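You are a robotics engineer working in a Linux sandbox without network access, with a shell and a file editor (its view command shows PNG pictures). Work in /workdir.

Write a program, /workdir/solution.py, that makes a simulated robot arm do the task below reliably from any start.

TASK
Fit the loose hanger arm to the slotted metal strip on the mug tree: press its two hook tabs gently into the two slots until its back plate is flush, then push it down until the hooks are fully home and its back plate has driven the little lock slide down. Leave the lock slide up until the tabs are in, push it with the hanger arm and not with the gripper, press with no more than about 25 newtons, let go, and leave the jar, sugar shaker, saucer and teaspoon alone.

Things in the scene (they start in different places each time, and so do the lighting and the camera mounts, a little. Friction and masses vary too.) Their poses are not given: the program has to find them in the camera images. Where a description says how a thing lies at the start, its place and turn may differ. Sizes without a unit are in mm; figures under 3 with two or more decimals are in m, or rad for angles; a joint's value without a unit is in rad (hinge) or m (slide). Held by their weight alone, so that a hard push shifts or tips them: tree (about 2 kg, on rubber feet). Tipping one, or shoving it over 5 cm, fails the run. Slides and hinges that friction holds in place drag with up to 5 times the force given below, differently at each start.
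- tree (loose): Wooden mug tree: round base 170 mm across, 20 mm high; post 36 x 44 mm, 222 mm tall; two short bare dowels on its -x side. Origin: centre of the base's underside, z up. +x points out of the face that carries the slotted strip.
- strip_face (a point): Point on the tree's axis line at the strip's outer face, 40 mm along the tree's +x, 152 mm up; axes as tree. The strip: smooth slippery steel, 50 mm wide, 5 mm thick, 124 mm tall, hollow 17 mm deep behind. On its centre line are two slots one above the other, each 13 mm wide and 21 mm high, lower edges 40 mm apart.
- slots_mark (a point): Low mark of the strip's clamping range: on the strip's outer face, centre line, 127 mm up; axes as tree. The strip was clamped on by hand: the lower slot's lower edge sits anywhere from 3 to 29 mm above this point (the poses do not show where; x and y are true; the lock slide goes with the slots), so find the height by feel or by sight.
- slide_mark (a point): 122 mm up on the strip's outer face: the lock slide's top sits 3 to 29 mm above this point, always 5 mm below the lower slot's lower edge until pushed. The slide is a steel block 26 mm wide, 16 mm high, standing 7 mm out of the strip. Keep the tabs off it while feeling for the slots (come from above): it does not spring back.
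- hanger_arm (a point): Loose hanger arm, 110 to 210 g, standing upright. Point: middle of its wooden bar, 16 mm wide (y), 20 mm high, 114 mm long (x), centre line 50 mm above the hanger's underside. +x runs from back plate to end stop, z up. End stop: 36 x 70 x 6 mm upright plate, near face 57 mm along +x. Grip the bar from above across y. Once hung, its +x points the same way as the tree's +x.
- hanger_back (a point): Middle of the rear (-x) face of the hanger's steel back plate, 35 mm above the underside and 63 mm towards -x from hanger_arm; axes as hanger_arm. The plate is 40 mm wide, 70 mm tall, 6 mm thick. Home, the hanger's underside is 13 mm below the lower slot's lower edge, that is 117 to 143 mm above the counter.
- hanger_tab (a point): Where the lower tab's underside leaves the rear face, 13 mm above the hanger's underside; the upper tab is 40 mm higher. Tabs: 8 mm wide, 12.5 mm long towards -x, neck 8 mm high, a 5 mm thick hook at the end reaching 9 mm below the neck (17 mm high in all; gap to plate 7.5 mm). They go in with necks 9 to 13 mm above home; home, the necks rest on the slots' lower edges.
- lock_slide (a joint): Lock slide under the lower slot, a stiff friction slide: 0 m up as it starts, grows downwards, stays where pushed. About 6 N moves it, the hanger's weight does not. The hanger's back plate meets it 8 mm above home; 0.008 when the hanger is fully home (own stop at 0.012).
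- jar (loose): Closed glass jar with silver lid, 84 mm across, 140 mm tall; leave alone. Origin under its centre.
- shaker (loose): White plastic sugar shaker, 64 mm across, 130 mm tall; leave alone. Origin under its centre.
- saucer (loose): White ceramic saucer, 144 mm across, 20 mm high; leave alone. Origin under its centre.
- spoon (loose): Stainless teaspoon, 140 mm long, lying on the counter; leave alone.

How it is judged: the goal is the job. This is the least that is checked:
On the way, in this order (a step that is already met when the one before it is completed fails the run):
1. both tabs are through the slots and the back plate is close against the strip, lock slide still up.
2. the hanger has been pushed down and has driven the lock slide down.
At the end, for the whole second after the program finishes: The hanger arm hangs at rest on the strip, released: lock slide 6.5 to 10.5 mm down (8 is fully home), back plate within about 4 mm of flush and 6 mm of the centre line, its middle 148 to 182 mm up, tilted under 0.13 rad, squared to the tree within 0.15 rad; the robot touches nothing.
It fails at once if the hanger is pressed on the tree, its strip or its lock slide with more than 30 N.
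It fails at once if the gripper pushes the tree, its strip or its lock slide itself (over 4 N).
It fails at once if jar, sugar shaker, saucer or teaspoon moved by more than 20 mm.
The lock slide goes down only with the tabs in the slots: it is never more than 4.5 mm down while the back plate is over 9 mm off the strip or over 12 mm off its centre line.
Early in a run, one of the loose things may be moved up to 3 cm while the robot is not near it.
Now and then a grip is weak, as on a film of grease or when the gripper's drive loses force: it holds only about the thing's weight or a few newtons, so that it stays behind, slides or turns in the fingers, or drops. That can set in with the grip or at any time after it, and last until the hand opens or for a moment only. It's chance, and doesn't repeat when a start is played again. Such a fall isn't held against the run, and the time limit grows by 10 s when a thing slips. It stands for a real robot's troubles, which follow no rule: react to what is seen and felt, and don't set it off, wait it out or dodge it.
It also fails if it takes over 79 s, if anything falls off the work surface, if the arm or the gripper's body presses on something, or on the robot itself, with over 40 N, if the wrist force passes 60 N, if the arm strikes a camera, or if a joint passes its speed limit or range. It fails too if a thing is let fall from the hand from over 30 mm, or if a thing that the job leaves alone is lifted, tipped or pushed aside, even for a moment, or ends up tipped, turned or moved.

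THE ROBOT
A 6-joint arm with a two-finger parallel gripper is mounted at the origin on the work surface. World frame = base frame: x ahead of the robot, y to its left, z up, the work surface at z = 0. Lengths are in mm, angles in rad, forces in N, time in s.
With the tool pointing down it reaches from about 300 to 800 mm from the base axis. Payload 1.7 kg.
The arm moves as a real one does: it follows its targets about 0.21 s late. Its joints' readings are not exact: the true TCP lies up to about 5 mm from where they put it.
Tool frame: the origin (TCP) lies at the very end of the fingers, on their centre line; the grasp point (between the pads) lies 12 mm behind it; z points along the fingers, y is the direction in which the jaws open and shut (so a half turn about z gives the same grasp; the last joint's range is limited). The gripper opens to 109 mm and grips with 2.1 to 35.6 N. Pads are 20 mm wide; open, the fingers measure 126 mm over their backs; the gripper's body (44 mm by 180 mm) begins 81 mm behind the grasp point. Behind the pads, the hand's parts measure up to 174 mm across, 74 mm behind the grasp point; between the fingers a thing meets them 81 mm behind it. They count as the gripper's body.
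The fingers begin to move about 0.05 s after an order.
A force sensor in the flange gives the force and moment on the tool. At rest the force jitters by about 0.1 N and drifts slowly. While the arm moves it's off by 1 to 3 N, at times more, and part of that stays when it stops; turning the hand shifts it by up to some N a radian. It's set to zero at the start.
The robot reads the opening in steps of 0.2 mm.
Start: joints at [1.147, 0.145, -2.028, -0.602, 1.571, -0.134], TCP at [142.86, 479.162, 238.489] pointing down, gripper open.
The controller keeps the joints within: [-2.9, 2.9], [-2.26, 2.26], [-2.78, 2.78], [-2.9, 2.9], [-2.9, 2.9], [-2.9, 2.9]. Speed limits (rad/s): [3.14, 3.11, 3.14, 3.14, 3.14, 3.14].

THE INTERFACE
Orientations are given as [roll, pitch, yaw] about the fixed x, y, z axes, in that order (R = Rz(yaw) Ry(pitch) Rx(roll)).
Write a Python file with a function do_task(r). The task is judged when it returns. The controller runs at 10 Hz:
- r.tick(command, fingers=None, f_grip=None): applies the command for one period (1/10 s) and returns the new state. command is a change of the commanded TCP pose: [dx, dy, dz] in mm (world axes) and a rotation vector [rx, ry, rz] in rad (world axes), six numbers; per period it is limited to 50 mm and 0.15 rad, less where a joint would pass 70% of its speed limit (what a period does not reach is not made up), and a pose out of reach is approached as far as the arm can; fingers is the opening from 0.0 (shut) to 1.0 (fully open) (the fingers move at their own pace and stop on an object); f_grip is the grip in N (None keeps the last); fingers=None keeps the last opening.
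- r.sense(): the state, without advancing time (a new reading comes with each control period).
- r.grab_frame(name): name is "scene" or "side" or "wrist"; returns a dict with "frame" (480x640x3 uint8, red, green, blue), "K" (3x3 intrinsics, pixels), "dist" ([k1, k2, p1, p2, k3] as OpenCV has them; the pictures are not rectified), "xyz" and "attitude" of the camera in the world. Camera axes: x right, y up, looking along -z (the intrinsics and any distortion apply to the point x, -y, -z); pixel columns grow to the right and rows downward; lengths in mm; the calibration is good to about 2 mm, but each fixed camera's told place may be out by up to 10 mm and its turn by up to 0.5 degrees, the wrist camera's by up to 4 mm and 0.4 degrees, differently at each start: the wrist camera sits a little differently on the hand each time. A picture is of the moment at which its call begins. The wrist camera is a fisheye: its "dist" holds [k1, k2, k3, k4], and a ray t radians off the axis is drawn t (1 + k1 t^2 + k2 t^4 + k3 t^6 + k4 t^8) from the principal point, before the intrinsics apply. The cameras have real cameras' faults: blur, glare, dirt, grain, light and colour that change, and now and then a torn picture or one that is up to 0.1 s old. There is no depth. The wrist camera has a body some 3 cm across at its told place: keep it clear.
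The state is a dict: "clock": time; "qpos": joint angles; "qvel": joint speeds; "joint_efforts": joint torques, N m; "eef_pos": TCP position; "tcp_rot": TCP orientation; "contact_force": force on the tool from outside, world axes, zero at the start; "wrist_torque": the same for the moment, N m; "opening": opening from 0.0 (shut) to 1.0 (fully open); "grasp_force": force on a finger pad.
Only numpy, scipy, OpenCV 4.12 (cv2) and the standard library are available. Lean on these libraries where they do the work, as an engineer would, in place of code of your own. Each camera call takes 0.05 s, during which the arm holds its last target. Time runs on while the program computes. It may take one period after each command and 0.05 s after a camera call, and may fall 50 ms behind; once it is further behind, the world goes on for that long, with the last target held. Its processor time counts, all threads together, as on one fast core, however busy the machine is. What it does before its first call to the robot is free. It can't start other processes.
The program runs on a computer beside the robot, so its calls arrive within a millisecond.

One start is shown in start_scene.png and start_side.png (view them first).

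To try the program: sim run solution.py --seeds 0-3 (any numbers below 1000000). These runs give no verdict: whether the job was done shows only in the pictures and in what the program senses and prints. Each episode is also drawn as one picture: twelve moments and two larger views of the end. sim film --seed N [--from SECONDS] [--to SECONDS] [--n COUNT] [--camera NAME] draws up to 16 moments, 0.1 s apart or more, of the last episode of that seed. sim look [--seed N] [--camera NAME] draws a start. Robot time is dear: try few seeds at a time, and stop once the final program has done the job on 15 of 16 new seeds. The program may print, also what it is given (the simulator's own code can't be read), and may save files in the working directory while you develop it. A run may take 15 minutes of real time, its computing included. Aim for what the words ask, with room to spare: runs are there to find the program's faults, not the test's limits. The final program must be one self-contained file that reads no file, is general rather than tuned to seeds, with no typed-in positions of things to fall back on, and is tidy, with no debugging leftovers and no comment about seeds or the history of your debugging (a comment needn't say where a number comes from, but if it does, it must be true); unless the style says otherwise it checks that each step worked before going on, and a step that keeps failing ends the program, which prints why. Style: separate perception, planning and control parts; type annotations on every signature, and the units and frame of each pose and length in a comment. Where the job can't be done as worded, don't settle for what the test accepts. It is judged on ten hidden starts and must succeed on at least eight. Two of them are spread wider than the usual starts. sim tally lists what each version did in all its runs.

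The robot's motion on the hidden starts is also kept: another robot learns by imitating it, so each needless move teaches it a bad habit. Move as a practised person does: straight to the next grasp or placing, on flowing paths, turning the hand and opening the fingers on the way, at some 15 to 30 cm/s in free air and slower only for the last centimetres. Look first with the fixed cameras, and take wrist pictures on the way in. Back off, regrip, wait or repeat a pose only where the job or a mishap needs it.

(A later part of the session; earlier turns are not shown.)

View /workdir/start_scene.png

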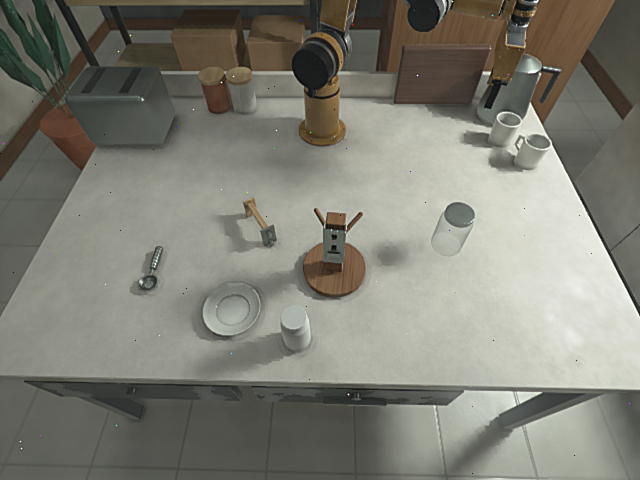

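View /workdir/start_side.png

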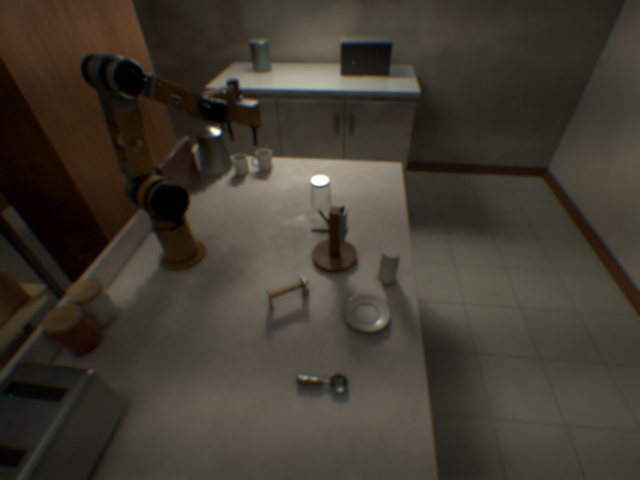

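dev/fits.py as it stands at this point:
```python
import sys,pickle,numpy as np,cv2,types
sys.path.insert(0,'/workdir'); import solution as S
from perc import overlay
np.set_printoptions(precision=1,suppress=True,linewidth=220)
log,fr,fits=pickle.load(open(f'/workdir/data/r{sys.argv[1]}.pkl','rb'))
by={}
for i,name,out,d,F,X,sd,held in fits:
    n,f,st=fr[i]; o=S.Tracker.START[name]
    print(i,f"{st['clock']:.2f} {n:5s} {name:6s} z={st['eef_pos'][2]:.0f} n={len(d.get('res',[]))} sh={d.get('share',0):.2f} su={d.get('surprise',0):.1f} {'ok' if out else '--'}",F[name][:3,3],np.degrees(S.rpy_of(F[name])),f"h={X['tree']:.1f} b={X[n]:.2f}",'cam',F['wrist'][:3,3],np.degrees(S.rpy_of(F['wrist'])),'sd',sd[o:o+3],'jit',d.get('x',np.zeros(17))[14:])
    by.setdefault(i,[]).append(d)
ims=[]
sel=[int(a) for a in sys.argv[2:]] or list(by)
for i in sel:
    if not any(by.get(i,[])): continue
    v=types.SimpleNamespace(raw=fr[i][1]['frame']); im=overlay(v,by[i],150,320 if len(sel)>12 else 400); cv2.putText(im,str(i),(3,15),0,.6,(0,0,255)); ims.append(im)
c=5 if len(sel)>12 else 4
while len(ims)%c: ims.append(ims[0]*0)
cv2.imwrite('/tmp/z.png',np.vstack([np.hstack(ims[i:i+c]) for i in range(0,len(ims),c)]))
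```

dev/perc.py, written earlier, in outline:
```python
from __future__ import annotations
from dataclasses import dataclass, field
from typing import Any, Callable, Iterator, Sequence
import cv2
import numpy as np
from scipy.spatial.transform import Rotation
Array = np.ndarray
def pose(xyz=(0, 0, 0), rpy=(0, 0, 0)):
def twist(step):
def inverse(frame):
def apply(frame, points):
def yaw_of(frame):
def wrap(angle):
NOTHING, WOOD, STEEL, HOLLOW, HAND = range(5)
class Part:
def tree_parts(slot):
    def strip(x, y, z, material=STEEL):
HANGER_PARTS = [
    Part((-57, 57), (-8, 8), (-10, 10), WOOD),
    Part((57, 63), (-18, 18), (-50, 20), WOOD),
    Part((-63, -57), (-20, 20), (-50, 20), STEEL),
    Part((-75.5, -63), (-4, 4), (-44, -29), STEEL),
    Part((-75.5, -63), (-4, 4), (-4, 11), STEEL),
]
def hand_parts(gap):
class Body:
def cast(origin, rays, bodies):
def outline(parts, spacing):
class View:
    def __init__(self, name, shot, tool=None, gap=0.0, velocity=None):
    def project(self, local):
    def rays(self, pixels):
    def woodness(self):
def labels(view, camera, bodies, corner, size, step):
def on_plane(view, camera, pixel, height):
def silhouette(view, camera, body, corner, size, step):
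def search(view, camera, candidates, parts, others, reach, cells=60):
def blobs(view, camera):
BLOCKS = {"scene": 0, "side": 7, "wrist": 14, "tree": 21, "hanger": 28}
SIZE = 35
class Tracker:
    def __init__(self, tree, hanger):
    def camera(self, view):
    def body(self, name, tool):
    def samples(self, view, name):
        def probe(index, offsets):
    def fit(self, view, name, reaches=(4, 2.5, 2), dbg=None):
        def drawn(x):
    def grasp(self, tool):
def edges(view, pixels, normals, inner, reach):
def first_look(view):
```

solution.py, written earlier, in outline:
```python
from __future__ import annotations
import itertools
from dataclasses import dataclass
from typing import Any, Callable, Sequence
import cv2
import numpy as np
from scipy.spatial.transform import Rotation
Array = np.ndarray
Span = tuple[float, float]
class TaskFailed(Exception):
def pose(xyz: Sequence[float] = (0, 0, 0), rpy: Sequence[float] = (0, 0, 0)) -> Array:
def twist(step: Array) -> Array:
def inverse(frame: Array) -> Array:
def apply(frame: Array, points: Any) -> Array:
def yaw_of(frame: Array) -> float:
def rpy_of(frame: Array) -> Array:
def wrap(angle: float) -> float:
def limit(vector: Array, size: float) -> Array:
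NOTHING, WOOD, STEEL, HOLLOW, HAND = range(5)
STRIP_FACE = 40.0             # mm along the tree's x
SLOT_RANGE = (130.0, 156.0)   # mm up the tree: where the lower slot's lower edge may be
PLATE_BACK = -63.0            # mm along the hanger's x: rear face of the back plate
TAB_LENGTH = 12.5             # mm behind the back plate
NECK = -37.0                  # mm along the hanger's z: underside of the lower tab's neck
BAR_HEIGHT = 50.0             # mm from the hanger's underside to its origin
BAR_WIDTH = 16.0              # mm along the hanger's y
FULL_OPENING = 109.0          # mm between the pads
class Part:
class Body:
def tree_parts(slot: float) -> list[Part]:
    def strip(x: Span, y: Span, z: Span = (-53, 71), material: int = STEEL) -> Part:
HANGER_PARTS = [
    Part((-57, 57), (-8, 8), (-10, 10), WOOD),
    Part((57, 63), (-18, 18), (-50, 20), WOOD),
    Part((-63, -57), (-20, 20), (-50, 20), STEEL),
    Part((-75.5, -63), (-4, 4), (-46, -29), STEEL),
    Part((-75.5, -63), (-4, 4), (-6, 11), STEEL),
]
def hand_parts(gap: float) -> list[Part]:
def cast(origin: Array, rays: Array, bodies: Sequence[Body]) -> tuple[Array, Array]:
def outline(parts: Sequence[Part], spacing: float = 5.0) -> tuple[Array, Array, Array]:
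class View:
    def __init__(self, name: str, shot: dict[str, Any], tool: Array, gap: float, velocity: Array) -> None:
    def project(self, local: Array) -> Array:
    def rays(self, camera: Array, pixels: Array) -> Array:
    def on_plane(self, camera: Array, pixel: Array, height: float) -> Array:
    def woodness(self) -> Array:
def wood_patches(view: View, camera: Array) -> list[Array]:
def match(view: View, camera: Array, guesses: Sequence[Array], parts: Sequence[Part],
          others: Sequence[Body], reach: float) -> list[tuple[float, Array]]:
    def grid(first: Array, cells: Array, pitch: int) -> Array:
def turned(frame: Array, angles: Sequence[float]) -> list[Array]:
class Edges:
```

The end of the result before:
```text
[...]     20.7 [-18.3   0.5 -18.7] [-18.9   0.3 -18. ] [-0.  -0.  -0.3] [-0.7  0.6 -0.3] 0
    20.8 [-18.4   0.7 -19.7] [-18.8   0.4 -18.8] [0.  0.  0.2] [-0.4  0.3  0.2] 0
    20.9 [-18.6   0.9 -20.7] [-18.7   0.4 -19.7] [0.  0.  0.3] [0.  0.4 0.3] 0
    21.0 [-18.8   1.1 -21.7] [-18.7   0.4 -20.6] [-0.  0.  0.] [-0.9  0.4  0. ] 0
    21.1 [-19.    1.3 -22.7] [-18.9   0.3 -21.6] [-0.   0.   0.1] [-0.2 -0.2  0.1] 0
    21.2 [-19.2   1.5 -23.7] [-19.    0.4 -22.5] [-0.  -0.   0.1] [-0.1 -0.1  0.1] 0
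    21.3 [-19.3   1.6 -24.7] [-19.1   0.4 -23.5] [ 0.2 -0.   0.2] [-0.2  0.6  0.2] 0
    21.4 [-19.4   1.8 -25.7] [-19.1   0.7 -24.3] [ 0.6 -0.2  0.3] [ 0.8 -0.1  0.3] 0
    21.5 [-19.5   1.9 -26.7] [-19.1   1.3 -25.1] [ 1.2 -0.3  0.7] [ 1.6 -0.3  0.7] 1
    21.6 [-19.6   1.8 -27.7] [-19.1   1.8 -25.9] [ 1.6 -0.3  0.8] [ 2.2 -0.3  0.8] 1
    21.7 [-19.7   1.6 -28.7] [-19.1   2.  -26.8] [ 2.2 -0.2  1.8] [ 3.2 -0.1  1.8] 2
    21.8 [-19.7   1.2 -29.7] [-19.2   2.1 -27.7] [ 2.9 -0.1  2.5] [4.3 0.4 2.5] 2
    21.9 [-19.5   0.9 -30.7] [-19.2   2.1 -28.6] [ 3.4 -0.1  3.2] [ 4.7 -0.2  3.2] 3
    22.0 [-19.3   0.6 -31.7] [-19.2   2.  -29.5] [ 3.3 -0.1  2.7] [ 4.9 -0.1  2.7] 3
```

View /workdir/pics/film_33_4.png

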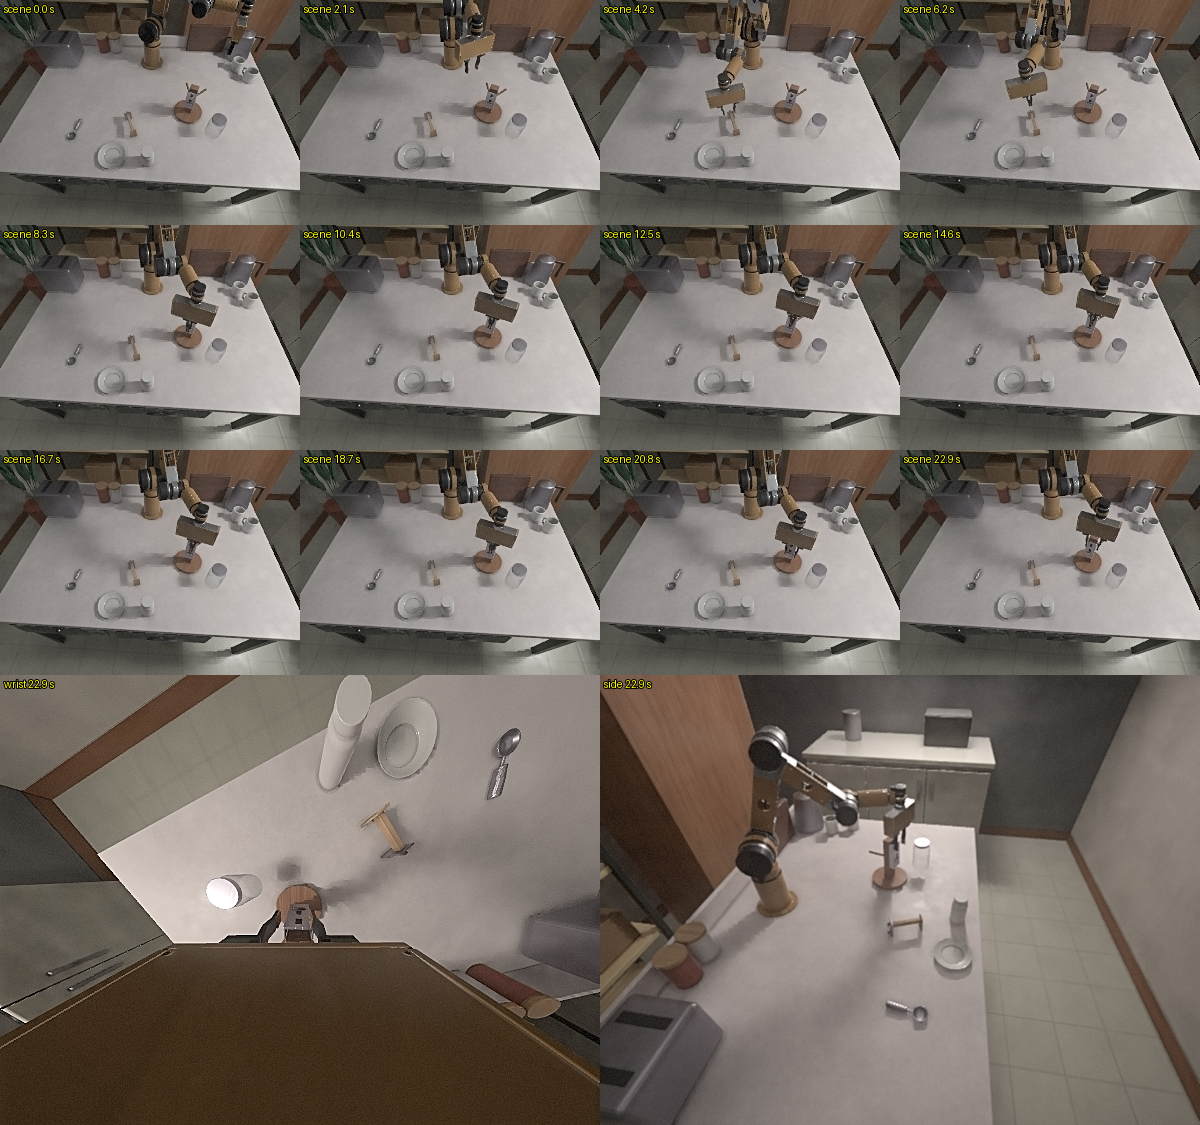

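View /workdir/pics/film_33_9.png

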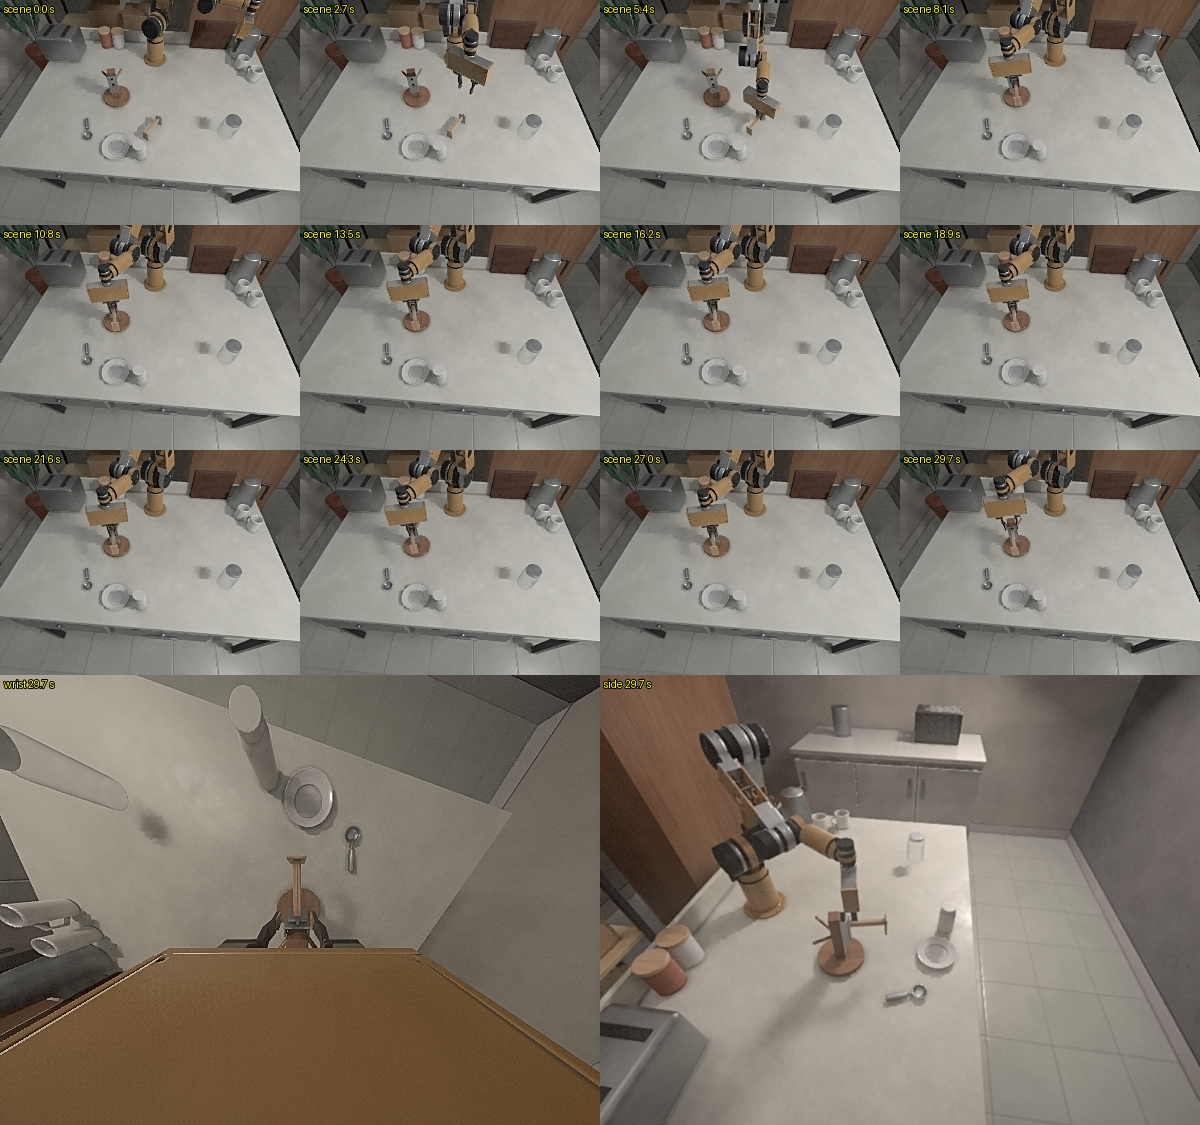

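```bash
cd /workdir/dev; python3 fits.py 4 | head -14 | cut -c1-140;  python3 fits.py 11 | cut -c1-140; python3 fits.py 9 | cut -c1-140
```

View /tmp/z.png

```text
0 0.00 scene tree   z=238 n=117 sh=0.91 su=1.0 ok [445.2 247.9  -0.2] [ -0.   -0.1 -22. ] h=143.7 b=-0.24 cam [0. 0. 0.] [0. 0. 0.] sd [10.4
0 0.00 scene hanger z=238 n=54 sh=1.00 su=0.4 ok [578.1 -88.3  50. ] [ 0.   0.1 21.5] h=143.8 b=-0.26 cam [0. 0. 0.] [0. 0. 0.] sd [9.5 9.4 
1 0.14 side  tree   z=238 n=159 sh=0.82 su=2.1 ok [449.1 252.3  -0.8] [ -0.   -0.1 -21.7] h=144.1 b=-0.57 cam [0. 0. 0.] [0. 0. 0.] sd [7.6 
1 0.14 side  hanger z=238 n=82 sh=0.85 su=1.4 ok [580.1 -83.8  49.5] [ 0.   0.  21.5] h=144.2 b=-0.69 cam [0. 0. 0.] [0. 0. 0.] sd [7.3 7.3 
2 2.79 wrist hanger z=278 n=55 sh=0.89 su=1.1 ok [585.7 -82.5  49. ] [ 0.   0.  21.5] h=144.2 b=-0.21 cam [-0.1  0.8 -0.4] [-0. -0.  0.] sd 
3 3.14 wrist hanger z=261 n=35 sh=0.77 su=0.7 ok [586.3 -83.6  48.5] [ 0.   0.  21.5] h=144.3 b=-0.21 cam [-0.3  1.  -0.9] [-0.1 -0.   0. ] 
4 3.49 wrist hanger z=210 n=56 sh=0.89 su=0.7 ok [586.9 -84.2  48.1] [ 0.   0.  21.6] h=144.3 b=-0.19 cam [-0.3  1.1 -1.3] [-0.1 -0.   0. ] 
5 3.84 wrist hanger z=145 n=61 sh=0.03 su=0.3 -- [586.9 -84.2  48.1] [ 0.   0.  21.6] h=144.3 b=-0.19 cam [-0.3  1.1 -1.3] [-0.1 -0.   0. ] 
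5 3.84 wrist hanger z=145 n=34 sh=0.82 su=0.4 ok [578.8 -69.   47.9] [ 0.   0.  21.5] h=144.3 b=-0.19 cam [-0.3  1.2 -1.5] [-0.1 -0.   0. ] 
6 4.09 wrist hanger z=106 n=61 sh=0.75 su=1.4 ok [578.9 -68.8  47.8] [ 0.1  0.  21.6] h=144.3 b=-0.28 cam [-0.4  1.2 -1.5] [-0.1  0.1  0.1] 
7 4.44 wrist hanger z=72 n=37 sh=0.84 su=0.8 ok [579.1 -69.   47.6] [ 0.1  0.  21.8] h=144.3 b=-0.28 cam [-0.4  1.3 -1.8] [-0.1  0.1  0.1] s
8 4.89 scene tree   z=40 n=117 sh=0.92 su=0.5 ok [455.8 251.2  -2.6] [  0.   -0.1 -21.7] h=144.1 b=-0.29 cam [-0.4  1.3 -1.8] [-0.1  0.1  0.
9 4.94 side  tree   z=39 n=62 sh=0.69 su=0.3 ok [455.8 251.2  -2.6] [  0.   -0.1 -21.7] h=144.1 b=-0.68 cam [-0.5  1.3 -1.7] [-0.1  0.1  0.1
11 7.34 scene tree   z=225 n=87 sh=0.94 su=0.5 ok [455.6 251.4  -2.6] [  0.   -0.1 -21.6] h=143.9 b=-0.27 cam [-0.5  1.3 -1.7] [-0.1  0.1  0
0 0.00 scene tree   z=238 n=143 sh=0.95 su=1.7 ok [556.1 118.3  -0.8] [ -0.   -0.1 -24.8] h=144.4 b=-0.29 cam [0. 0. 0.] [0. 0. 0.] sd [10. 
0 0.00 scene hanger z=238 n=69 sh=0.94 su=0.3 ok [ 498.3 -212.2   50. ] [   0.    -0.  -176.7] h=144.4 b=-0.28 cam [0. 0. 0.] [0. 0. 0.] sd 
1 0.14 side  tree   z=238 n=157 sh=0.90 su=2.9 ok [561.6 131.9  -1.6] [  0.   -0.1 -24.5] h=144.8 b=-0.36 cam [0. 0. 0.] [0. 0. 0.] sd [7.4 
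1 0.14 side  hanger z=238 n=86 sh=0.87 su=1.6 ok [ 503.7 -201.9   49.3] [  -0.    -0.  -176.6] h=144.9 b=-0.49 cam [0. 0. 0.] [0. 0. 0.] sd 
2 3.49 wrist hanger z=278 n=56 sh=0.75 su=1.5 ok [ 504.8 -209.3   49.4] [  -0.    -0.  -176.7] h=144.9 b=-0.05 cam [0.9 0.1 0.2] [-0.   0.1 
3 3.84 wrist hanger z=260 n=34 sh=0.59 su=1.3 ok [ 506.2 -213.4   49.5] [  -0.    -0.  -176.7] h=144.9 b=-0.04 cam [ 1.5 -0.1  0.2] [ 0.   0
4 4.09 wrist hanger z=227 n=34 sh=0.59 su=1.0 ok [ 507.  -215.3   49.5] [   0.    -0.  -176.7] h=144.9 b=-0.03 cam [ 1.7 -0.3  0.1] [ 0.   0
5 4.44 wrist hanger z=160 n=35 sh=0.57 su=0.2 ok [ 507.1 -215.4   49.5] [   0.    -0.  -176.8] h=144.9 b=-0.03 cam [ 1.8 -0.3  0.1] [ 0.   0
6 4.79 wrist hanger z=103 n=39 sh=0.56 su=0.2 ok [ 506.7 -215.5   49.5] [   0.    -0.  -176.7] h=144.9 b=-0.01 cam [ 1.8 -0.3  0.2] [ 0.   0
7 5.54 scene tree   z=41 n=162 sh=0.95 su=1.1 ok [562.7 115.6  -1.1] [ -0.   -0.1 -24.4] h=144.7 b=-0.27 cam [ 2.  -0.8  0.2] [ 0.   0.1 -0.
8 5.59 side  tree   z=41 n=124 sh=0.89 su=1.0 ok [562.8 115.8  -1.2] [ -0.1  -0.1 -24.3] h=144.7 b=-0.48 cam [ 2.  -0.8  0.2] [ 0.   0.1 -0.
10 8.79 scene tree   z=223 n=155 sh=0.95 su=0.6 ok [562.4 116.1  -1.2] [ -0.1  -0.1 -24.5] h=144.6 b=-0.28 cam [ 2.1 -0.9  0.2] [ 0.1  0.1 -
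10 8.79 scene hanger z=223 n=69 sh=0.96 su=2.9 ok [29.3  0.5 -7.9] [180.   -0.1  -0. ] h=144.6 b=-0.30 cam [2.8 1.6 0.2] [-0.1  0.1 -0.1] sd
11 8.94 side  tree   z=221 n=111 sh=0.95 su=1.1 ok [569.2 117.5  -1.8] [ -0.2  -0.2 -24.5] h=144.7 b=-0.50 cam [2.8 1.5 0.2] [-0.1  0.1 -0.1
11 8.94 side  hanger z=221 n=74 sh=0.81 su=2.1 ok [28.7  0.7 -7.6] [180.   -0.1  -0. ] h=144.8 b=-0.48 cam [4.1 2.  0.3] [-0.1  0.2 -0.1] sd
12 9.09 scene tree   z=217 n=114 sh=0.96 su=0.4 ok [570.3 119.5  -1.8] [ -0.2  -0.2 -24.6] h=144.7 b=-0.29 cam [4.1 2.  0.3] [-0.1  0.2 -0.1
12 9.09 scene hanger z=217 n=69 sh=0.93 su=1.7 ok [28.1  0.6 -7.7] [-180.    -0.2   -0.1] h=144.7 b=-0.31 cam [5.2 2.3 0.4] [-0.1  0.2 -0.1]
14 9.39 scene tree   z=205 n=57 sh=0.95 su=0.7 ok [571.1 121.1  -1.9] [ -0.2  -0.2 -24.6] h=144.5 b=-0.31 cam [5.2 2.3 0.4] [-0.1  0.2 -0.1]
14 9.39 scene hanger z=205 n=70 sh=0.93 su=1.3 ok [28.1  0.4 -7.6] [180.   -0.2  -0.2] h=144.5 b=-0.32 cam [5.6 2.3 0.5] [-0.1  0.2 -0. ] sd
15 9.54 side  tree   z=201 n=150 sh=0.94 su=1.0 ok [571.8 121.4  -1.9] [ -0.3  -0.3 -24.7] h=144.6 b=-0.48 cam [5.5 2.3 0.5] [-0.1  0.2 -0. 
15 9.54 side  hanger z=201 n=71 sh=0.96 su=0.9 ok [27.9  0.4 -7.5] [180.   -0.2  -0.2] h=144.6 b=-0.47 cam [5.7 2.4 0.5] [-0.1  0.2 -0. ] sd
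16 9.69 scene tree   z=201 n=39 sh=0.85 su=0.3 ok [571.9 121.9  -1.9] [ -0.3  -0.3 -24.7] h=144.6 b=-0.32 cam [5.7 2.3 0.5] [-0.1  0.2 -0. ]
16 9.69 scene hanger z=201 n=61 sh=1.00 su=0.7 ok [27.8  0.5 -7.6] [179.9  -0.3  -0.3] h=144.6 b=-0.32 cam [6.1 2.4 0.5] [-0.1  0.3 -0. ] sd
18 9.99 scene tree   z=191 n=39 sh=0.90 su=0.2 ok [572.1 122.4  -1.9] [ -0.3  -0.3 -24.8] h=144.6 b=-0.32 cam [6.1 2.4 0.5] [-0.1  0.3 -0. ]
18 9.99 scene hanger z=191 n=55 sh=0.98 su=0.3 ok [27.8  0.5 -7.6] [179.9  -0.3  -0.3] h=144.6 b=-0.32 cam [6.2 2.4 0.5] [-0.1  0.3 -0. ] sd
19 10.14 side  tree   z=190 n=137 sh=0.92 su=0.8 ok [572.3 122.4  -1.8] [ -0.3  -0.3 -24.7] h=144.6 b=-0.47 cam [6.  2.4 0.5] [-0.1  0.3 -0.
19 10.14 side  hanger z=190 n=71 sh=0.87 su=0.8 ok [27.8  0.5 -7.5] [179.9  -0.3  -0.3] h=144.7 b=-0.45 cam [6.1 2.4 0.5] [-0.1  0.3 -0. ] s
20 10.29 scene tree   z=188 n=39 sh=1.00 su=0.2 ok [572.4 122.4  -1.9] [ -0.3  -0.3 -24.8] h=144.6 b=-0.32 cam [6.1 2.4 0.5] [-0.1  0.3 -0. 
20 10.29 scene hanger z=188 n=49 sh=1.00 su=0.5 ok [27.8  0.5 -7.5] [179.9  -0.3  -0.3] h=144.6 b=-0.33 cam [6.1 2.4 0.5] [-0.1  0.3 -0. ] s
21 10.44 side  tree   z=185 n=128 sh=0.95 su=0.7 ok [572.4 122.4  -1.9] [ -0.3  -0.3 -24.8] h=144.8 b=-0.45 cam [6.1 2.4 0.5] [-0.1  0.3 -0.
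21 10.44 side  hanger z=185 n=71 sh=0.85 su=0.7 ok [27.8  0.5 -7.5] [179.9  -0.3  -0.3] h=144.7 b=-0.45 cam [6.  2.4 0.5] [-0.1  0.3 -0. ] s
23 10.54 scene tree   z=185 n=43 sh=1.00 su=0.1 ok [572.4 122.4  -1.9] [ -0.3  -0.3 -24.8] h=144.7 b=-0.33 cam [6.  2.4 0.5] [-0.1  0.3 -0. 
23 10.54 scene hanger z=185 n=43 sh=0.98 su=0.7 ok [27.8  0.4 -7.5] [179.9  -0.3  -0.3] h=144.7 b=-0.33 cam [6.  2.4 0.5] [-0.1  0.3 -0. ] s
0 0.00 scene tree   z=238 n=118 sh=0.96 su=2.0 ok [ 381.5 -217.8   -0.5] [ 0.1 -0.2 13.4] h=142.3 b=-0.33 cam [0. 0. 0.] [0. 0. 0.] sd [10.5
0 0.00 scene hanger z=238 n=87 sh=1.00 su=0.4 ok [611.9  27.   50. ] [  0.    0.  -31.9] h=142.2 b=-0.30 cam [0. 0. 0.] [0. 0. 0.] sd [9.3 9
1 0.13 side  tree   z=238 n=137 sh=0.75 su=3.1 ok [ 385.1 -208.2   -1.5] [ 0.1 -0.  14. ] h=142.1 b=-0.47 cam [0. 0. 0.] [0. 0. 0.] sd [7.3 
1 0.13 side  hanger z=238 n=88 sh=0.83 su=2.1 ok [615.4  36.   49.1] [  0.    0.  -31.7] h=142.2 b=-0.63 cam [0. 0. 0.] [0. 0. 0.] sd [7.2 7
2 2.48 wrist hanger z=277 n=52 sh=0.90 su=1.4 ok [612.4  42.   48.9] [  0.    0.  -31.7] h=142.2 b=0.11 cam [ 0.4 -0.6 -0.4] [0. 0. 0.] sd [
3 2.83 wrist hanger z=260 n=56 sh=0.96 su=0.9 ok [610.2  44.7  48.5] [  0.    0.  -31.7] h=142.2 b=0.11 cam [ 0.6 -0.9 -0.9] [0. 0. 0.] sd [
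4 3.18 wrist hanger z=209 n=59 sh=0.97 su=1.1 ok [609.8  45.4  48.9] [  0.    0.1 -31.8] h=142.2 b=0.04 cam [ 0.6 -1.1 -0.5] [ 0.1  0.  -0. 
5 3.53 wrist hanger z=143 n=36 sh=0.97 su=0.5 ok [609.5  45.5  49.1] [  0.    0.1 -31.8] h=142.2 b=0.04 cam [ 0.6 -1.2 -0.3] [ 0.1  0.  -0. 
6 3.88 wrist hanger z=93 n=39 sh=0.87 su=0.6 ok [609.1  45.7  49.2] [  0.    0.1 -31.8] h=142.2 b=0.03 cam [ 0.6 -1.3 -0.2] [ 0.  0. -0.] sd
7 4.53 scene tree   z=41 n=118 sh=0.95 su=1.1 ok [ 379.4 -200.4   -1.2] [ 0.2 -0.1 14. ] h=141.9 b=-0.33 cam [ 0.6 -1.3 -0.2] [ 0.  0. -0.] 
8 4.58 side  tree   z=41 n=121 sh=0.84 su=1.5 ok [ 379.7 -200.8   -1.3] [ 0.2 -0.1 14.4] h=141.8 b=-0.58 cam [ 0.6 -1.3 -0.2] [ 0.  0. -0.] 
10 6.78 scene tree   z=224 n=59 sh=0.93 su=0.7 ok [ 379.5 -201.    -1.3] [ 0.2 -0.1 14.3] h=142.0 b=-0.33 cam [ 0.6 -1.3 -0.2] [ 0.  0. -0.]
10 6.78 scene hanger z=224 n=27 sh=0.15 su=2.8 -- [34.6  0.  -8.1] [180.  -0.   0.] h=142.0 b=-0.33 cam [ 0.6 -1.3 -0.2] [ 0.  0. -0.] sd [4
11 6.93 side  tree   z=220 n=121 sh=0.86 su=1.1 ok [ 379.6 -201.2   -1.3] [ 0.2 -0.1 14.6] h=141.9 b=-0.56 cam [ 0.5 -1.3 -0.2] [ 0.   0.  -
11 6.93 side  hanger z=220 n=70 sh=0.71 su=6.0 -- [34.7  0.  -8.1] [180.  -0.   0.] h=141.9 b=-0.56 cam [ 0.5 -1.3 -0.2] [ 0.   0.  -0.1] sd
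12 7.08 scene tree   z=217 n=69 sh=0.90 su=0.5 ok [ 379.4 -201.3   -1.3] [ 0.2 -0.1 14.5] h=141.9 b=-0.32 cam [ 0.5 -1.3 -0.2] [ 0.   0.  -0
12 7.08 scene hanger z=217 n=24 sh=0.17 su=0.4 -- [34.7  0.  -8.1] [180.  -0.   0.] h=141.9 b=-0.32 cam [ 0.5 -1.3 -0.2] [ 0.   0.  -0.1] sd
14 7.38 scene tree   z=206 n=62 sh=0.87 su=0.4 ok [ 379.3 -201.4   -1.3] [ 0.2 -0.1 14.5] h=141.9 b=-0.32 cam [ 0.5 -1.3 -0.2] [ 0.   0.  -0
14 7.38 scene hanger z=206 n=20 sh=0.25 su=2.4 -- [34.6  0.  -8.1] [180.  -0.   0.] h=141.9 b=-0.32 cam [ 0.5 -1.3 -0.2] [ 0.   0.  -0.1] sd
15 7.53 side  tree   z=200 n=117 sh=0.88 su=0.9 ok [ 379.3 -201.6   -1.3] [ 0.2 -0.1 14.6] h=141.8 b=-0.54 cam [ 0.5 -1.3 -0.2] [ 0.   0.  -
15 7.53 side  hanger z=200 n=62 sh=0.50 su=5.5 -- [34.7  0.  -8.1] [180.  -0.   0.] h=141.8 b=-0.54 cam [ 0.5 -1.3 -0.2] [ 0.   0.  -0.1] sd
16 7.68 scene tree   z=196 n=46 sh=0.76 su=0.2 ok [ 379.3 -201.6   -1.3] [ 0.2 -0.1 14.7] h=141.9 b=-0.33 cam [ 0.5 -1.3 -0.2] [ 0.   0.  -0
16 7.68 scene hanger z=196 n=20 sh=0.30 su=2.9 -- [34.7  0.  -8.1] [180.  -0.   0.] h=141.9 b=-0.33 cam [ 0.5 -1.3 -0.2] [ 0.   0.  -0.1] sd
18 7.98 scene tree   z=189 n=48 sh=0.85 su=0.3 ok [ 379.2 -201.7   -1.3] [ 0.2 -0.1 14.7] h=141.9 b=-0.33 cam [ 0.5 -1.3 -0.2] [ 0.   0.  -0
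18 7.98 scene hanger z=189 n=19 sh=0.42 su=2.4 -- [34.6  0.  -8.1] [180.  -0.   0.] h=141.9 b=-0.33 cam [ 0.5 -1.3 -0.2] [ 0.   0.  -0.1] sd
19 8.13 side  tree   z=188 n=117 sh=0.86 su=0.9 ok [ 379.2 -201.8   -1.3] [ 0.2 -0.1 14.8] h=141.8 b=-0.53 cam [ 0.5 -1.3 -0.2] [ 0.   0.  -
19 8.13 side  hanger z=188 n=48 sh=0.69 su=5.9 ok [30.7 -1.5 -8.5] [-180.     0.1   -0. ] h=141.8 b=-0.55 cam [ 2.3 -5.  -1.3] [ 0.2  0.1 -0
20 8.28 scene tree   z=186 n=66 sh=0.89 su=0.3 ok [ 384.  -207.9   -1.4] [ 0.2 -0.1 15. ] h=141.8 b=-0.32 cam [ 2.2 -4.9 -1.3] [ 0.2  0.1 -0
20 8.28 scene hanger z=186 n=0 sh=0.00 su=0.0 -- [30.6 -1.5 -8.5] [-180.     0.1   -0. ] h=141.8 b=-0.32 cam [ 2.2 -4.9 -1.3] [ 0.2  0.1 -0.
22 8.58 side  tree   z=183 n=116 sh=0.87 su=0.9 ok [ 384.  -208.    -1.4] [ 0.2 -0.1 15.1] h=141.7 b=-0.54 cam [ 2.3 -5.  -1.3] [ 0.2  0.1 -
22 8.58 side  hanger z=183 n=48 sh=0.71 su=2.8 ok [29.7 -1.8 -8.6] [-180.     0.1   -0. ] h=141.7 b=-0.55 cam [ 2.6 -5.7 -1.5] [ 0.2  0.2 -0
24 8.68 scene tree   z=181 n=57 sh=0.91 su=0.3 ok [ 385.1 -209.3   -1.4] [ 0.3 -0.1 15.2] h=141.8 b=-0.32 cam [ 2.6 -5.7 -1.5] [ 0.2  0.2 -0
24 8.68 scene hanger z=181 n=0 sh=0.00 su=0.0 -- [29.6 -1.8 -8.6] [-180.     0.1   -0. ] h=141.8 b=-0.32 cam [ 2.6 -5.7 -1.5] [ 0.2  0.2 -0.
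```

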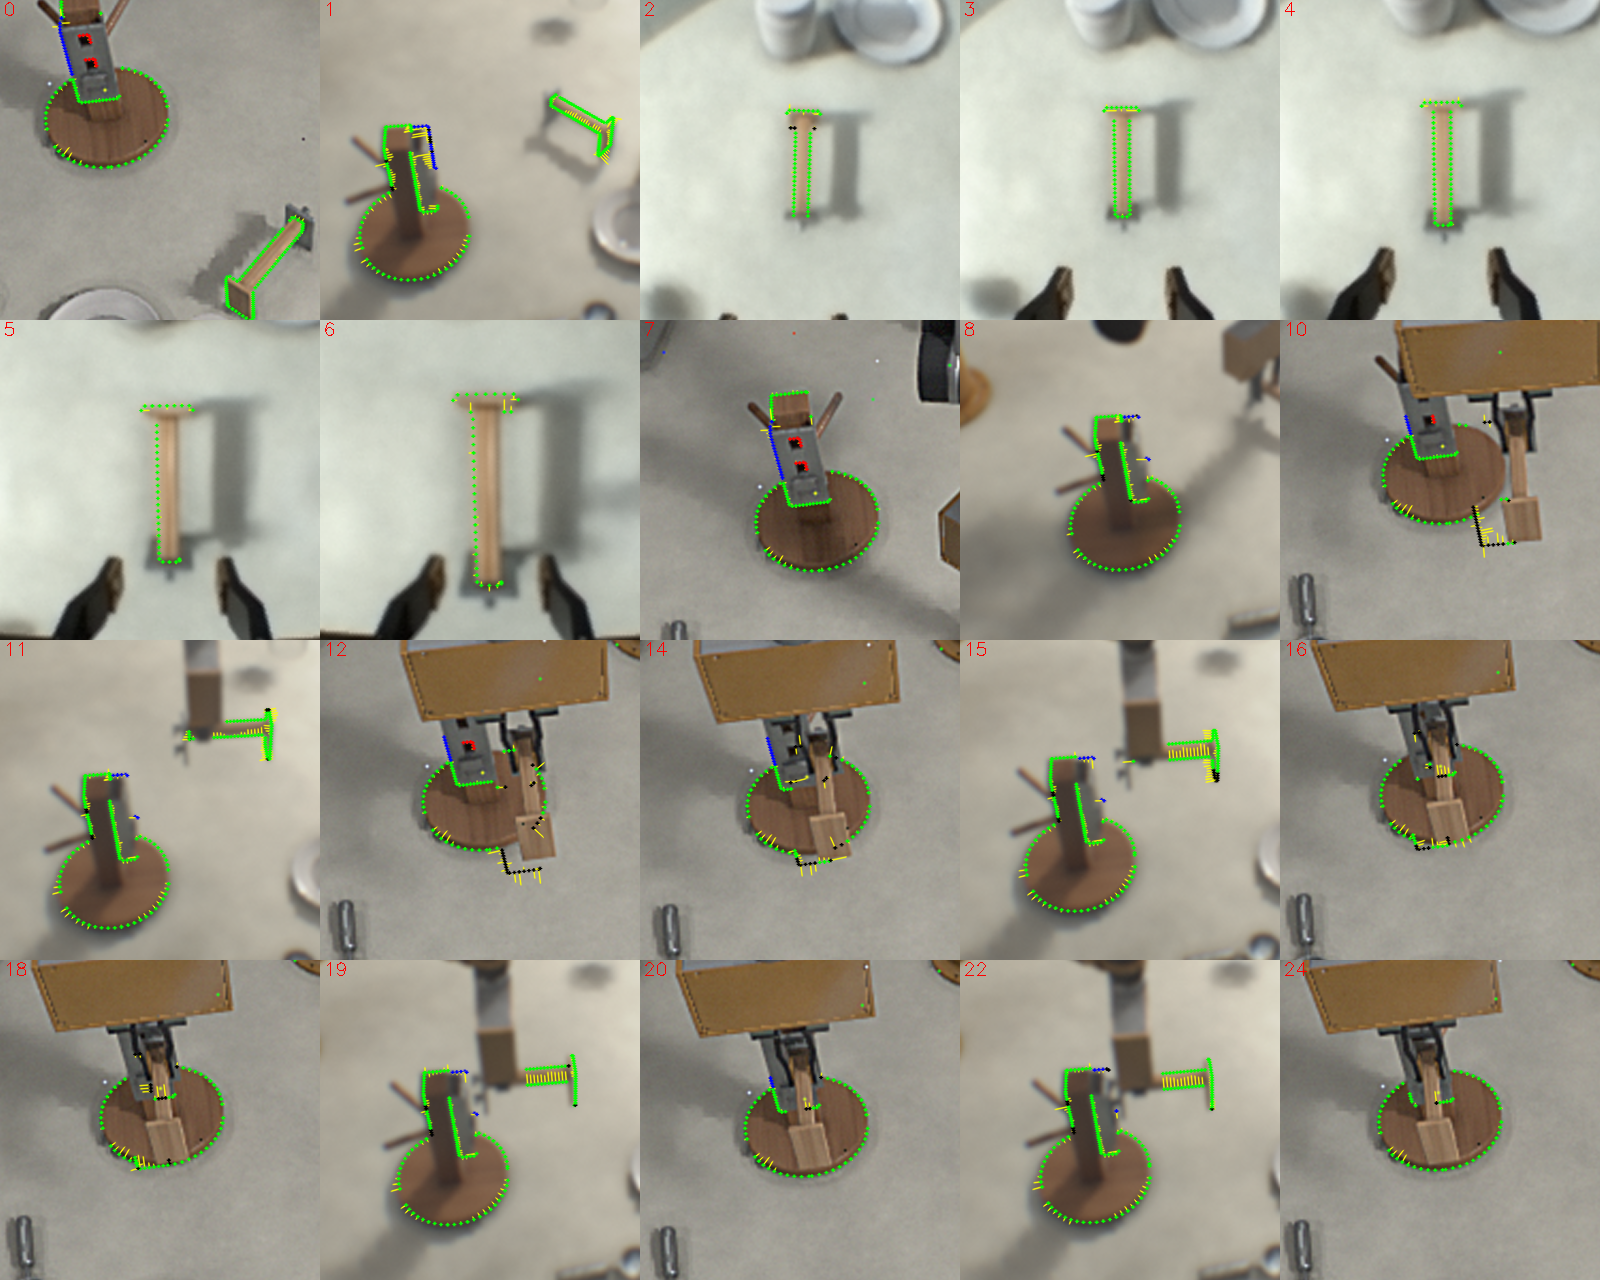

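```bash
cd /workdir/dev; cat > rp.py <<'E'
import sys,pickle,numpy as np,cv2,types
sys.path.insert(0,'/workdir'); sys.dont_write_bytecode=True
import solution as S
from perc import overlay
np.set_printoptions(precision=1,suppress=True,linewidth=220)
GT={2:(1.5,1.0,1.7),3:(1.3,2.5,1.2),5:(2.8,np.nan,1.0),6:(1.0,np.nan,-0.3),7:(1.8,np.nan,np.nan),9:(4.0,-5.3,0.6),10:(2.7,-1.25,1.1),11:(1.8,2.6,1.9)}
def load(seed):
    log,fr,fits=pickle.load(open(f'/workdir/data/r{seed}.pkl','rb')); home,axes=pickle.load(open(f'/workdir/data/g{seed}.pkl','rb'))[:2]
    T=np.array([s['clock'] for c,f,s in log]); P=np.array([s['eef_pos'] for c,f,s in log]); V=[]
    for n,f,st in fr:
        j=np.searchsorted(T,st['clock']+1e-6)-1
        vel=(P[j]-P[j-1])/(T[j]-T[j-1]) if j>0 else np.zeros(3)
        v=S.View(n,f,S.pose(st['eef_pos'],st['tcp_rot']),st['opening']*109,vel); v.raw=f['frame']; v.t=st['clock']; v.force=st['grasp_force']; V.append(v)
    g=[i for i,v in enumerate(V) if v.force>20][0]
    last=[i for i,v in enumerate(V) if v.force>20][-1]
    return V[:g],V[g],V[g+1:last+1],home+axes@np.nan_to_num(GT[seed]),axes
def score(seed,tr,home,axes):
    e=(S.seat(tr,(0,0,0))[0]-home)@axes; e[np.isnan(GT[seed])]=np.nan; return e
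E
cat > t10.py <<'E'
from rp import *
import copy
def run(seed,side,wrist,scene,show=False):
    pre,g,post,home,axes=load(seed); tr=S.Tracker(); ims=[]
    tr.find(pre[0],'tree'); tr.find(pre[0],'hanger')
    for v in pre[1:]:
        if v.name=='wrist': tr.follow(v,'hanger')
        elif v.name=='scene' or side: tr.follow(v,'tree')
    tr.take(g.tool)
    if wrist:
        for v in [g]: tr.fit(v,'hanger')
    for v in post:
        if (v.name=='side' and side) or (v.name=='wrist' and wrist) or (v.name=='scene' and scene):
            a={};b={}
            if v.name!='scene': tr.fit(v,'tree',a)
            tr.fit(v,'hanger',b)
            if show and (a or b): ims.append(overlay(v,[a,b],150,320))
    return score(seed,tr,home,axes),ims
if __name__=='__main__':
  for cfg in ((0,0,0),(0,0,1),(0,1,0),(0,1,1),(1,1,1)):
    print(cfg,*[f'{s}:{run(s,*cfg)[0]}' for s in GT])
  ims=sum([run(s,0,1,1,True)[1][-5:] for s in (2,3,9,10,11)],[])
  cv2.imwrite('/tmp/z.png',np.vstack([np.hstack(ims[i:i+5]) for i in range(0,25,5)]))
E
awk '/^seed 7/,/^seed 8/' /tmp/o | tail -32 | cut -c1-70; python3 t10.py
```

View /tmp/z.png

```text
    10.3 [ 1.3  0.  12.8] [ 3.2 -0.2 12. ] [-0.1 -0.1 -0.6] [-0.1  0.3
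    10.4 [ 0.5  0.  12.8] [ 2.  -0.2 12. ] [-0.   0.  -0.1] [ 0.2  0.4
    10.5 [-0.3  0.  12.8] [ 1.6 -0.2 12.6] [ 3.7  0.2 -0.9] [ 4.6  0.5
    GT flush [ 1.6 -0.2 12.6] y [0.4 0.6] 0.49890180093601366
    push
    13.6 [ 2.2  0.5 11.3] [ 1.3  0.  13. ] [5.8 1.3 0.1] [7.4 1.9 0.1]
    13.7 [ 3.   0.5 10.3] [ 1.3  0.  13.1] [ 5.3  1.4 -0.7] [ 6.7  1.8
    13.8 [3.8 0.5 9.3] [ 1.6 -0.1 13.2] [ 4.2  0.6 -0.8] [ 5.5  0.9 -0
    13.9 [4.3 0.5 8.3] [ 1.7 -0.2 12.2] [ 2.1 -0.1  0.1] [2.6 0.4 0.1]
    14.0 [4.4 0.6 7.3] [ 1.8 -0.2  9.6] [ 1.2 -0.   0.1] [1.3 0.1 0.1]
    14.1 [4.4 0.7 6.3] [ 2.9 -0.6  8.3] [-1.4  0.9  7.5] [-2.2  0.8  7
    14.2 [4.1 0.9 5.3] [ 4.1 -0.9  8.2] [-2.3  1.3 11.1] [-3.4  1.  11
    14.3 [3.3 1.2 4.3] [ 4.5 -1.   7.9] [-5.4  2.  12.8] [-7.   2.  12
    14.4 [1.9 1.6 3.3] [ 4.9 -1.2  7.8] [-7.4  2.5 12.3] [-9.3  2.5 12
    14.5 [0.4 2.1 2.3] [ 4.9 -1.2  7.6] [-6.9  2.2 13.5] [-8.7  2.4 13
    14.6 [-1.1  2.6  1.3] [ 4.4 -1.1  7. ] [-3.2  1.3 12.3] [-4.7  1.3
    14.7 [-2.1  2.9  0.3] [ 4.  -1.   6.6] [ 1.1  0.4 11.6] [ 0.3  0.4
    14.8 [-2.7  3.2 -0.7] [ 3.6 -0.9  6.1] [ 3.3 -0.3 11.7] [ 2.8 -0.3
    14.9 [-3.   3.5 -1.7] [ 2.7 -0.6  5.2] [ 3.2 -0.7 12.6] [ 2.6 -0.7
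    15.0 [-3.   3.7 -2.7] [ 2.  -0.3  4.4] [ 2.8 -1.2 11.8] [ 2.2 -1.3
    15.1 [-2.8  3.8 -3.7] [ 1.9 -0.2  4.2] [ 2.9 -1.6 11.9] [ 2.7 -1.7
    15.2 [-2.6  3.8 -4.7] [ 1.9 -0.1  3.8] [ 2.5 -1.9 12. ] [ 2.4 -2. 
    15.3 [-2.5  3.8 -5.7] [ 1.9 -0.1  2.7] [ 2.3 -2.1 12.2] [ 2.  -2.4
    15.4 [-2.4  3.8 -6.7] [ 1.9 -0.1  1.5] [ 2.  -2.2 12. ] [ 1.3 -1.9
    15.5 [-2.3  3.7 -7.7] [ 2.1 -0.1  0.6] [ 0.  -1.3 16.1] [-1.3 -1.4
    15.6 [-2.4  3.7 -8.2] [ 2.6 -0.1  0.3] [-1.4 -0.1 19. ] [-2.6 -0.5
    15.7 [-2.4  3.7 -8.2] [ 3.  -0.1  0.1] [-1.1  0.1 20.5] [-2.  -0.4
    15.8 [-2.4  3.7 -8.2] [ 3.3 -0.1 -0.1] [-0.8  0.1 20.6] [-1.7  0.3
    KEY 106037
seed 8: ran (24.89 s, 0.09 s of it while the program computed)
seed 7 drawn, picture: /workdir/pics/film_33_7.png
seed 8 drawn, picture: /workdir/pics/film_33_8.png
(0, 0, 0) 2:[ 1.2 -1.5 -2. ] 3:[-0.9 -5.  -0.4] 5:[-7.5  nan -0. ] 6:[-3.2  nan -0.9] 7:[-2.5  nan  nan] 9:[-4.8  8.  -0.1] 10:[-3.4  3.3 -0.5] 11:[ -3.1 -13.5  -2.5]
(0, 0, 1) 2:[-1.6 -0.7 -2.1] 3:[-1.2 -2.2 -0.9] 5:[-2.5  nan -0.2] 6:[-1.9  nan -0.9] 7:[-1.5  nan  nan] 9:[ 0.1 -2.7 -0.1] 10:[-2.1  2.  -0.7] 11:[-1.7 -2.7 -2.6]
(0, 1, 0) 2:[-3.6 -0.8 -2. ] 3:[-3.4 -0.7 -0.9] 5:[-4.9  nan  0.1] 6:[-4.5  nan -0.9] 7:[-4. nan nan] 9:[ 0.2 -2.  -0.3] 10:[-3.7  1.6 -0.7] 11:[-4.1 -4.8 -2.4]
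(0, 1, 1) 2:[-2.2 -0.8 -2.3] 3:[-1.7 -1.8 -1.4] 5:[-2.6  nan -0.4] 6:[-2.4  nan -1.3] 7:[-2.2  nan  nan] 9:[-0.  -2.7 -0.3] 10:[-2.6  1.6 -1.1] 11:[-2.  -2.6 -2.9]
(1, 1, 1) 2:[-1.7 -0.4 -1.4] 3:[-1.2 -1.9 -1.5] 5:[-2.9  nan -1.3] 6:[-1.1  nan  0.5] 7:[-2.7  nan  nan] 9:[-11.1  18.3  -0.3] 10:[-2.4  1.3 -0.8] 11:[-1.6 -1.7 -1.5]
```

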